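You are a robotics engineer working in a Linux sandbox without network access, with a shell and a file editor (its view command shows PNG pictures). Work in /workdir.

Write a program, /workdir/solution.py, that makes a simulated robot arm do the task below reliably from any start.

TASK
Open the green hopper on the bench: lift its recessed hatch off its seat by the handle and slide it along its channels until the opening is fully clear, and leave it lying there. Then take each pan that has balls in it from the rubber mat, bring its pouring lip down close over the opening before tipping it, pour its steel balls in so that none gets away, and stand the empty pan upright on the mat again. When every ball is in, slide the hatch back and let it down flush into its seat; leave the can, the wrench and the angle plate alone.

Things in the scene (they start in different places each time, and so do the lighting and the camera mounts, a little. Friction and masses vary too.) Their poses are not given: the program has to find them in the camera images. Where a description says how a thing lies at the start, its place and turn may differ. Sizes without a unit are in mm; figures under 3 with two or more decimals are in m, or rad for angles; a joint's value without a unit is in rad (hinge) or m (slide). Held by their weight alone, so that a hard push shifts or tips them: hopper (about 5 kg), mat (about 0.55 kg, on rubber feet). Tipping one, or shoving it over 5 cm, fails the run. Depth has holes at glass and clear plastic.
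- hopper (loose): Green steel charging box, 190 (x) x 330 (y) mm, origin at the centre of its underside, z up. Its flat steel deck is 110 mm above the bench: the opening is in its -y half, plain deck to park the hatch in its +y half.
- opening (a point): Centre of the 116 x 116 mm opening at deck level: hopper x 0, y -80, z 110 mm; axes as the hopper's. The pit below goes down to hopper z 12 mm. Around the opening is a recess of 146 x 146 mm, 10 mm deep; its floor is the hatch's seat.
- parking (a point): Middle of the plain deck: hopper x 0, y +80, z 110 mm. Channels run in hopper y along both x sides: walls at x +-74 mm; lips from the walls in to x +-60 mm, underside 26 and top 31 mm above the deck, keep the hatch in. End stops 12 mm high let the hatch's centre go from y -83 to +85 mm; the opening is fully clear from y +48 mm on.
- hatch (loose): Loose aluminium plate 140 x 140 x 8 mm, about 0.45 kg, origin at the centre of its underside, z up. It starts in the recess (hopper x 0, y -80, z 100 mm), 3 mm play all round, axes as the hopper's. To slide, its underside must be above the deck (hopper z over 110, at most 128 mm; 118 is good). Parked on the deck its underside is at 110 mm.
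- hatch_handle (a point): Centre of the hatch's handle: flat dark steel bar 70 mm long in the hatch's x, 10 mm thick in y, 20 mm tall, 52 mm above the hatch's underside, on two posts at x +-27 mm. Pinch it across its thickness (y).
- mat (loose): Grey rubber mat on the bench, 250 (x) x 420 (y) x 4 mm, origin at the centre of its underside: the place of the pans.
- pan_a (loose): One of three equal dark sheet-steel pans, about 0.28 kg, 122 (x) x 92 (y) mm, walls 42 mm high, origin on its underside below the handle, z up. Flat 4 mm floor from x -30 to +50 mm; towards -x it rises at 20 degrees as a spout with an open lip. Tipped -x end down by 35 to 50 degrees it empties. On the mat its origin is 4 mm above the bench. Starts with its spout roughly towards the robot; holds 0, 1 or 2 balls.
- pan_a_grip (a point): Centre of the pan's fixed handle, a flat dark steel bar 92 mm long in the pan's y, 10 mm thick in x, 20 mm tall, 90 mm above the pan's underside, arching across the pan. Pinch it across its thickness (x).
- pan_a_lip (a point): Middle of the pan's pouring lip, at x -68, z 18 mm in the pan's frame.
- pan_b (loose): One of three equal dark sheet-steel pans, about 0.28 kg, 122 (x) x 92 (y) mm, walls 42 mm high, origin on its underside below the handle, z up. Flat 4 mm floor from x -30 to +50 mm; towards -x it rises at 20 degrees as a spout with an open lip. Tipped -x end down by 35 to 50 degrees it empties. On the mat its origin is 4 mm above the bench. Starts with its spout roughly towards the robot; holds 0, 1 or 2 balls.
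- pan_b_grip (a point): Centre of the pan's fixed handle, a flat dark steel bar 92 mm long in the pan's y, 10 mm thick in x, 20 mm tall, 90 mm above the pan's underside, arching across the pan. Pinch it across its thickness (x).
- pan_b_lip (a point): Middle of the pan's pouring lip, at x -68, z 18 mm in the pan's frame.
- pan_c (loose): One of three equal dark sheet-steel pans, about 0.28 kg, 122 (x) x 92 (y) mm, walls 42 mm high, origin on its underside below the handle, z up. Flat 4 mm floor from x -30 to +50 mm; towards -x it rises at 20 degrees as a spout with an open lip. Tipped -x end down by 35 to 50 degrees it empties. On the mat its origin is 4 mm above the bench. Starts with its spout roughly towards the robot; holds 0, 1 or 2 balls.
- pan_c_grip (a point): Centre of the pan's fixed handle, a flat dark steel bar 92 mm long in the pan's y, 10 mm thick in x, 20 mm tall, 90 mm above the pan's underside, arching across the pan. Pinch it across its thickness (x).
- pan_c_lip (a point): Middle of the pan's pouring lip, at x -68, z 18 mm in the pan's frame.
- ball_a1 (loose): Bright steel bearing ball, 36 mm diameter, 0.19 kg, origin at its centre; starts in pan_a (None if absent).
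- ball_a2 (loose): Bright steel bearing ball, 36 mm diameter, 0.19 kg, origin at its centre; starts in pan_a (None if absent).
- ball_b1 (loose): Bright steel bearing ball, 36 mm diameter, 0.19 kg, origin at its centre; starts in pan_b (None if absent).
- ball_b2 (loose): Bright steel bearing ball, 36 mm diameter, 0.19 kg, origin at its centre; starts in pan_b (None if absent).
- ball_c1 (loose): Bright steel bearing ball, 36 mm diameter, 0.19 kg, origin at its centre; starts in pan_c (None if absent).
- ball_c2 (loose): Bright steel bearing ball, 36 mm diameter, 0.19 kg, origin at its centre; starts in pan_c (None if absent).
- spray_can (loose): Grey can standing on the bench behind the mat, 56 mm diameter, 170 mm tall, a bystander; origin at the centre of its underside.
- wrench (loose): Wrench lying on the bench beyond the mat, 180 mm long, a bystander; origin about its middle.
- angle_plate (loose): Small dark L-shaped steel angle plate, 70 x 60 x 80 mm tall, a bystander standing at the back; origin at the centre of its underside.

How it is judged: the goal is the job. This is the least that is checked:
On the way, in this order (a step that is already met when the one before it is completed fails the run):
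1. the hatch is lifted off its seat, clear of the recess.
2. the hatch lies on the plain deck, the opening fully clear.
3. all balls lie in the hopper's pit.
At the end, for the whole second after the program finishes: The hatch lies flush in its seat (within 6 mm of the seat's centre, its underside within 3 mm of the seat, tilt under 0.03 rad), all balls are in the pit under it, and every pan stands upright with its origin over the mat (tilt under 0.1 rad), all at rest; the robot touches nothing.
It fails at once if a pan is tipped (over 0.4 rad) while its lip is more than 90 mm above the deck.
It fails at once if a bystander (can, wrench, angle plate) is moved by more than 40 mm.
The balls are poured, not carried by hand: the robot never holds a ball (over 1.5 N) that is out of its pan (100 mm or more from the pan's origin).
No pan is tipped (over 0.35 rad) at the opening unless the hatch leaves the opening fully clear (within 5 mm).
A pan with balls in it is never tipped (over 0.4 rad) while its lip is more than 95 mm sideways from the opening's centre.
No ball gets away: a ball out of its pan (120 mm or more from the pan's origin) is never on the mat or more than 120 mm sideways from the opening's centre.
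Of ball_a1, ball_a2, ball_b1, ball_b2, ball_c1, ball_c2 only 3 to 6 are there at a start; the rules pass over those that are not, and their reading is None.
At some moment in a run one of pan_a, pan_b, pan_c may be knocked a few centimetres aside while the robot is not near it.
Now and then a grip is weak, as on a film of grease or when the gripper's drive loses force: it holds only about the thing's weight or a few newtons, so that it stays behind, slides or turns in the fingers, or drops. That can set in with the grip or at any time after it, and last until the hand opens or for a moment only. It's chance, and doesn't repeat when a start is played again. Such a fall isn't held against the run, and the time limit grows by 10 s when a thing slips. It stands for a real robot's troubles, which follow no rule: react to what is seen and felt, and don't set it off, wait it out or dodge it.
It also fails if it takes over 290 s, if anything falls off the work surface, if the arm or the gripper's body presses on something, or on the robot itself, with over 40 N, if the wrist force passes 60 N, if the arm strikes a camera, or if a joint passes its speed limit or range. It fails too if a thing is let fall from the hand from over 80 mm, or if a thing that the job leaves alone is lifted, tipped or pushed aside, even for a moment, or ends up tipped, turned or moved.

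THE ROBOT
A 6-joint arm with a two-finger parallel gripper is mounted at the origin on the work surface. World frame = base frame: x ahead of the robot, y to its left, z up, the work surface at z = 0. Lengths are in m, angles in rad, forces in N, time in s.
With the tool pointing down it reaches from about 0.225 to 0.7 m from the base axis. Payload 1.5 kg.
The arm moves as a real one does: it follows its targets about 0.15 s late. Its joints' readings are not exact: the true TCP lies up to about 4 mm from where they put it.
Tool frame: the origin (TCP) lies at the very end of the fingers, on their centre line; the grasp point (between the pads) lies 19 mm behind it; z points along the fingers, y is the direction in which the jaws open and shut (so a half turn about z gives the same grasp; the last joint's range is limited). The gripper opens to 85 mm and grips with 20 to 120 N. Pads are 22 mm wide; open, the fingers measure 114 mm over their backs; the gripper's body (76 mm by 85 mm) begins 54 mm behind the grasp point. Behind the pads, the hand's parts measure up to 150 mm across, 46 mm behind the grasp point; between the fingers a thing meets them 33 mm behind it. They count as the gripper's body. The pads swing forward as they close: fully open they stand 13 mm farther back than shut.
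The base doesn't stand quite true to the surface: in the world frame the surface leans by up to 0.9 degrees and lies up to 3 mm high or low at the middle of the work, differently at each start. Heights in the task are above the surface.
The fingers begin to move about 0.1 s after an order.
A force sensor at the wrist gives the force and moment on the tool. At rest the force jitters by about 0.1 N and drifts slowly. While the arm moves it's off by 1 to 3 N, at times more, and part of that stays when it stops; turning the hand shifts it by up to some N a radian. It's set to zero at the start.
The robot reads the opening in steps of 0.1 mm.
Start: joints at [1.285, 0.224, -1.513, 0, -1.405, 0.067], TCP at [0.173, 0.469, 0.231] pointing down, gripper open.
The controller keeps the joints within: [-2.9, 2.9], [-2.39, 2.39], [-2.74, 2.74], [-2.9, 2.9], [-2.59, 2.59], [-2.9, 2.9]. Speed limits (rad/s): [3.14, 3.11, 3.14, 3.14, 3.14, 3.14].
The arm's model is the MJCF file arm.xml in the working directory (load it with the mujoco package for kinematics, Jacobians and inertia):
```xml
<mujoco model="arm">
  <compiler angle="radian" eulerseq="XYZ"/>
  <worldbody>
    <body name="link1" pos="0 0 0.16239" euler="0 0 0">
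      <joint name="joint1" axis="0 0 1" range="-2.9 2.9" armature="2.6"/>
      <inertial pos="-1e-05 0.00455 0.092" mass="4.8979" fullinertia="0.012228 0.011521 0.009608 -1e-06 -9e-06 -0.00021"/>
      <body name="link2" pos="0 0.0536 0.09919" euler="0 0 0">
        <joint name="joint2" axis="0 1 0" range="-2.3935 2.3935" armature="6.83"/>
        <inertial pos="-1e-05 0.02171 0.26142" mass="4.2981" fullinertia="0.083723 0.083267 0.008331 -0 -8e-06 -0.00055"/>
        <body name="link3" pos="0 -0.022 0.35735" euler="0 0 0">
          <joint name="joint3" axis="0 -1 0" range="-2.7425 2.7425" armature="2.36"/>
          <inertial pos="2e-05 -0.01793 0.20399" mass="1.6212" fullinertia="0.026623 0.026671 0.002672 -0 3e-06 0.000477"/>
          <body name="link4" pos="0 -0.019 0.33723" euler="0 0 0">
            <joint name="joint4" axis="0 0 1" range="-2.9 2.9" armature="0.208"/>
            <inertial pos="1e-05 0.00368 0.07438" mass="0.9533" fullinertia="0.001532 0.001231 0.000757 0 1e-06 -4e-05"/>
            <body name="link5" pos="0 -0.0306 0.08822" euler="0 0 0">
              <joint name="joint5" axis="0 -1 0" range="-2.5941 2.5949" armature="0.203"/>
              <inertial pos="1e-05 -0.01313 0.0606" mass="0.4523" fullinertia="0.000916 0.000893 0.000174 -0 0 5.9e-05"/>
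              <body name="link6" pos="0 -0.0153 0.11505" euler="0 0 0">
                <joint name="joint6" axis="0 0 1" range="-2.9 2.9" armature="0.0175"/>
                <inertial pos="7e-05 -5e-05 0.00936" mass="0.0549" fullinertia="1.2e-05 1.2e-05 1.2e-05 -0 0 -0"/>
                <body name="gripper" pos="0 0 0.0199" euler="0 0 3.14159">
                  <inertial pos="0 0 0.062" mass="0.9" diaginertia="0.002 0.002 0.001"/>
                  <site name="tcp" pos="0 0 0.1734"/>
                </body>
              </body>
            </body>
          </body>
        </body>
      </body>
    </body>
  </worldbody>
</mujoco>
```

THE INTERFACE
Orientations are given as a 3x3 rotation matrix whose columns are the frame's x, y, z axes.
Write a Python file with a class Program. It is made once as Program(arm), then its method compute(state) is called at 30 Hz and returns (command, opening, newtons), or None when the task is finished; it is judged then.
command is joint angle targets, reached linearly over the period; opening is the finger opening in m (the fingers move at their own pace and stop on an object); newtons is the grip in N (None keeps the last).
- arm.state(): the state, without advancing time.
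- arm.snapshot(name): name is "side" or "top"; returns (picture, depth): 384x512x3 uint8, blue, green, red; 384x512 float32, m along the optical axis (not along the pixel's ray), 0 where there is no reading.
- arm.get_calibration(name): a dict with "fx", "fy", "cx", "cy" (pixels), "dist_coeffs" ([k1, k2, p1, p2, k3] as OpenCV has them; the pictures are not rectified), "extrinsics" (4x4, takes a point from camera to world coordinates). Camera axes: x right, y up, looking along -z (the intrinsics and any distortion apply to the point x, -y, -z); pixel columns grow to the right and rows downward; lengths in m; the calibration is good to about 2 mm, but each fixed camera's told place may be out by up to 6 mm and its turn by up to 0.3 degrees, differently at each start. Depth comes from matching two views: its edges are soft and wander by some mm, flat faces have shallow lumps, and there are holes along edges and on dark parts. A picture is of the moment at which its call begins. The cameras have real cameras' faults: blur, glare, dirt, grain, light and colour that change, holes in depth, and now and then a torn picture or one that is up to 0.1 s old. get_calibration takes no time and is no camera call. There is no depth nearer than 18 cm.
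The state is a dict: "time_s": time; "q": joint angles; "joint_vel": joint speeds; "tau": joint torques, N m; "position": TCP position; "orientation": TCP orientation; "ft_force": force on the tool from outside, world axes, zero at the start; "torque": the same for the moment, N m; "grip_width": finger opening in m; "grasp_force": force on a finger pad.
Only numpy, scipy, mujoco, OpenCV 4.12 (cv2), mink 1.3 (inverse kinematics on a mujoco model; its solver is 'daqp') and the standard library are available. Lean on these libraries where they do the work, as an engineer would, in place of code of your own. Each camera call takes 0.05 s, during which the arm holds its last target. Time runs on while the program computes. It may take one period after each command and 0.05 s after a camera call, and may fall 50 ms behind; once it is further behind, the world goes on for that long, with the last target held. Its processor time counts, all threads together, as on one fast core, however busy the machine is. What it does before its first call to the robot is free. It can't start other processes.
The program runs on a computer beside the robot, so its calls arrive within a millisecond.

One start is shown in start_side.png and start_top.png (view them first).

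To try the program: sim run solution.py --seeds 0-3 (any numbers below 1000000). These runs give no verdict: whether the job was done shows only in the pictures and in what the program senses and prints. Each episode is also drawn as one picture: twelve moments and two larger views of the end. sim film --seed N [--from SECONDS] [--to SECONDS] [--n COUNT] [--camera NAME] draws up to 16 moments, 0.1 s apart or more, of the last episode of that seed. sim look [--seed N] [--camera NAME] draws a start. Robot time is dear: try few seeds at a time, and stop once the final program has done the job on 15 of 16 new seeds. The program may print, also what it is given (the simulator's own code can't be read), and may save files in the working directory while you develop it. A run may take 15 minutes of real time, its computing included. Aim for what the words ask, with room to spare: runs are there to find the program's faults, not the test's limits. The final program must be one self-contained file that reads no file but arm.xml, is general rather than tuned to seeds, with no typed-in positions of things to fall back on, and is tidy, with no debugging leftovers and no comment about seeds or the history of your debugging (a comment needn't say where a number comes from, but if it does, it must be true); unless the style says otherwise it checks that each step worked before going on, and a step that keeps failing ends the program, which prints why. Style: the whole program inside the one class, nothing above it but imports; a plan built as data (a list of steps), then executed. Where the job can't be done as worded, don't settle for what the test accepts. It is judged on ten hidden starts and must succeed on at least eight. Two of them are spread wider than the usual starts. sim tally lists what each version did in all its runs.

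View /workdir/start_side.png

View /workdir/start_top.png

```bash
cd /workdir; ls -la; sim --help; sim run --help; sim look --help; sim film --help; nproc; python -V
```

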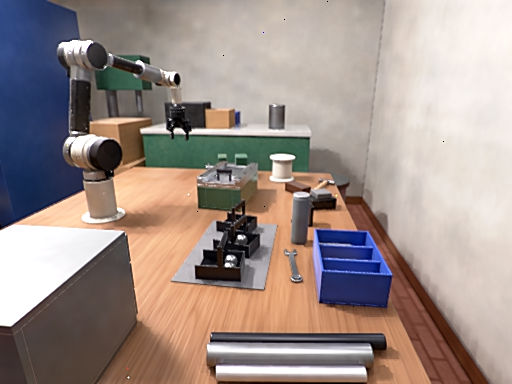

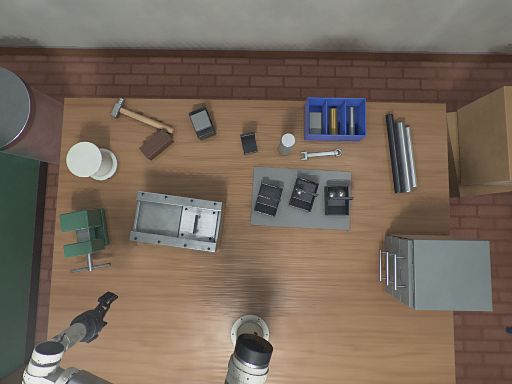

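```text
total 520
drwxr-xr-x  3 agent agent   4096 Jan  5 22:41 .
drwxr-xr-x 23 root  root    4096 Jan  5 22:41 ..
-rw-r--r--  1 agent agent   2072 Jan  1  1970 arm.xml
drwxr-xr-x  2 agent agent   4096 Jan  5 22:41 pics
-rw-r--r--  1 agent agent 239697 Jan  1  1970 start_side.png
-rw-r--r--  1 agent agent 270528 Jan  1  1970 start_top.png
usage: sim [-h] {run,look,film,tally} ...

positional arguments:
  {run,look,film,tally}

options:
  -h, --help            show this help message and exit
usage: sim run [-h] [--seeds SEEDS] [--film] program

positional arguments:
  program

options:
  -h, --help     show this help message and exit
  --seeds SEEDS
  --film
usage: sim look [-h] [--seed SEED] [--camera CAMERA]

options:
  -h, --help       show this help message and exit
  --seed SEED
  --camera CAMERA
usage: sim film [-h] [--seed SEED] [--from START] [--to STOP] [--n N]
                [--camera CAMERA]

options:
  -h, --help       show this help message and exit
  --seed SEED
  --from START
  --to STOP
  --n N
  --camera CAMERA
4
Python 3.13.15
```

```bash
cd /workdir; mkdir -p data; cat > cap.py <<'E'
import numpy as np, pickle, time, os
class Program:
    def __init__(s, arm): s.arm=arm
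    def compute(s, st):
        d={'st':st}
        for n in ('top','side'):
            d[n]=[s.arm.snapshot(n) for _ in range(6)]
            d['cal_'+n]=s.arm.get_calibration(n)
        f='/workdir/data/cap_%d.pkl'%time.time_ns()
        pickle.dump(d,open(f,'wb')); print(f)
        return None
E
sim run cap.py --seeds 0-7; ls data pics
```

```text
seed 0: ran (1.9 s)
  peaks (forces smoothed over 0.04 s; joint_speed as a share of its limit): {'wrist_N': 0.02, 'joint_speed': 0.0}
  printed:
    /workdir/data/cap_1799213646066290527.pkl
seed 1: ran (1.9 s)
  peaks (forces smoothed over 0.04 s; joint_speed as a share of its limit): {'wrist_N': 0.03, 'joint_speed': 0.0}
  printed:
    /workdir/data/cap_1799213646467512275.pkl
seed 2: ran (1.9 s)
  peaks (forces smoothed over 0.04 s; joint_speed as a share of its limit): {'wrist_N': 0.02, 'joint_speed': 0.0}
  printed:
    /workdir/data/cap_1799213646066392418.pkl
seed 3: ran (1.9 s)
  peaks (forces smoothed over 0.04 s; joint_speed as a share of its limit): {'wrist_N': 0.02, 'joint_speed': 0.0}
  printed:
    /workdir/data/cap_1799213646078349925.pkl
seed 4: ran (1.9 s)
  peaks (forces smoothed over 0.04 s; joint_speed as a share of its limit): {'wrist_N': 0.03, 'joint_speed': 0.0}
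  printed:
    /workdir/data/cap_1799213653529738889.pkl
seed 5: ran (1.9 s)
  peaks (forces smoothed over 0.04 s; joint_speed as a share of its limit): {'wrist_N': 0.01, 'joint_speed': 0.0}
  printed:
    /workdir/data/cap_1799213653472719884.pkl
seed 6: ran (1.9 s)
  peaks (forces smoothed over 0.04 s; joint_speed as a share of its limit): {'wrist_N': 0.03, 'joint_speed': 0.0}
  printed:
    /workdir/data/cap_1799213653515293667.pkl
seed 7: ran (1.9 s)
  peaks (forces smoothed over 0.04 s; joint_speed as a share of its limit): {'wrist_N': 0.02, 'joint_speed': 0.0}
  printed:
    /workdir/data/cap_1799213654328847330.pkl
8 run
data:
cap_1799213646066290527.pkl
cap_1799213646066392418.pkl
cap_1799213646078349925.pkl
cap_1799213646467512275.pkl
cap_1799213653472719884.pkl
cap_1799213653515293667.pkl
cap_1799213653529738889.pkl
cap_1799213654328847330.pkl

pics:
```

```bash
cd /workdir/data; i=0; for t in 066290527 467512275 066392418 078349925 529738889 472719884 515293667 328847330; do mv cap_*$t.pkl s$i.pkl; i=$((i+1)); done; ls; cd ..
cat > v.py <<'E'
import pickle,numpy as np,cv2
np.set_printoptions(precision=4,suppress=True)
T=[];S=[]
for i in range(8):
    d=pickle.load(open(f'data/s{i}.pkl','rb'))
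    if i<2: print(d['cal_top'],d['cal_side'],d['st'])
    T.append(d['top'][0][0]);S.append(d['side'][0][0])
cv2.imwrite('pics/t.png',np.vstack([np.hstack(T[:4]),np.hstack(T[4:]),np.hstack(S[:4]),np.hstack(S[4:])]))
d=pickle.load(open(f'data/s0.pkl','rb'))
im,z=d['top'][0]
c=lambda a:cv2.resize(a[140:270,115:375],None,fx=6,fy=6,interpolation=cv2.INTER_NEAREST)
m=np.median(z[140:270,115:375])
zz=cv2.applyColorMap(np.clip((m+.04-z)/.24*255,0,255).astype('u1'),cv2.COLORMAP_TURBO);zz[z==0]=0
cv2.imwrite('pics/z.png',np.vstack([c(im),c(zz)]))
E
python v.py
```

View /workdir/pics/t.png

View /workdir/pics/z.png

```text
s0.pkl
s1.pkl
s2.pkl
s3.pkl
s4.pkl
s5.pkl
s6.pkl
s7.pkl
{'fx': 293.384, 'fy': 293.432, 'cx': 256.524, 'cy': 185.292, 'dist_coeffs': array([-0.0328,  0.0366, -0.0002,  0.    , -0.0126]), 'extrinsics': array([[-0.0073,  0.9947, -0.1027,  0.5179],
       [-1.    , -0.008 , -0.0055, -0.0276],
       [-0.0063,  0.1026,  0.9947,  1.2493],
       [ 0.    ,  0.    ,  0.    ,  1.    ]])} {'fx': 314.25600000000003, 'fy': 313.77600000000007, 'cx': 257.38800000000003, 'cy': 194.5, 'dist_coeffs': array([-0.0536,  0.0599,  0.0004,  0.0013, -0.0205]), 'extrinsics': array([[ 0.9943, -0.0415,  0.0987,  0.7501],
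       [ 0.1065,  0.2951, -0.9495, -1.1029],
       [ 0.0103,  0.9546,  0.2978,  0.4555],
       [ 0.    ,  0.    ,  0.    ,  1.    ]])} {'time_s': 0.0, 'q': array([ 1.2846,  0.2244, -1.5139,  0.0001, -1.4046,  0.0666]), 'joint_vel': array([ 0.001 , -0.0005, -0.0015, -0.0008, -0.0018,  0.0002]), 'tau': array([  0.005 , -25.3784,  16.9671,  -0.6169,  -0.0126,   0.0153]), 'position': array([0.1727, 0.469 , 0.2307]), 'orientation': array([[ 0.3455,  0.9384, -0.0005],
       [ 0.9384, -0.3455, -0.0012],
       [-0.0012, -0.    , -1.    ]]), 'ft_force': array([0., 0., 0.]), 'torque': array([-0.0001, -0.001 ,  0.0006]), 'grasp_force': 0.0, 'grip_width': 0.0854}
{'fx': 293.384, 'fy': 293.432, 'cx': 256.524, 'cy': 185.292, 'dist_coeffs': array([-0.0328,  0.0366, -0.0002,  0.    , -0.0126]), 'extrinsics': array([[-0.0201,  0.9948, -0.1   ,  0.5158],
       [-0.9998, -0.0202,  0.0001, -0.0055],
       [-0.0019,  0.0999,  0.995 ,  1.2691],
       [ 0.    ,  0.    ,  0.    ,  1.    ]])} {'fx': 314.25600000000003, 'fy': 313.77600000000007, 'cx': 257.38800000000003, 'cy': 194.5, 'dist_coeffs': array([-0.0536,  0.0599,  0.0004,  0.0013, -0.0205]), 'extrinsics': array([[ 0.9946,  0.0061,  0.1036,  0.7555],
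       [ 0.0961,  0.3223, -0.9417, -1.0843],
       [-0.0392,  0.9466,  0.32  ,  0.4756],
       [ 0.    ,  0.    ,  0.    ,  1.    ]])} {'time_s': 0.0, 'q': array([ 1.2846,  0.2244, -1.5139,  0.0001, -1.4046,  0.0666]), 'joint_vel': array([-0.0005,  0.0004, -0.0024, -0.0005,  0.0033,  0.0012]), 'tau': array([ -0.1952, -18.139 ,  17.0555,  -0.6304,   0.0539,   0.0355]), 'position': array([0.1727, 0.4689, 0.2307]), 'orientation': array([[ 0.3455,  0.9384, -0.0005],
       [ 0.9384, -0.3455, -0.0012],
       [-0.0012, -0.    , -1.    ]]), 'ft_force': array([0., 0., 0.]), 'torque': array([0.0112, 0.0075, 0.0042]), 'grasp_force': 0.0, 'grip_width': 0.0854}
```

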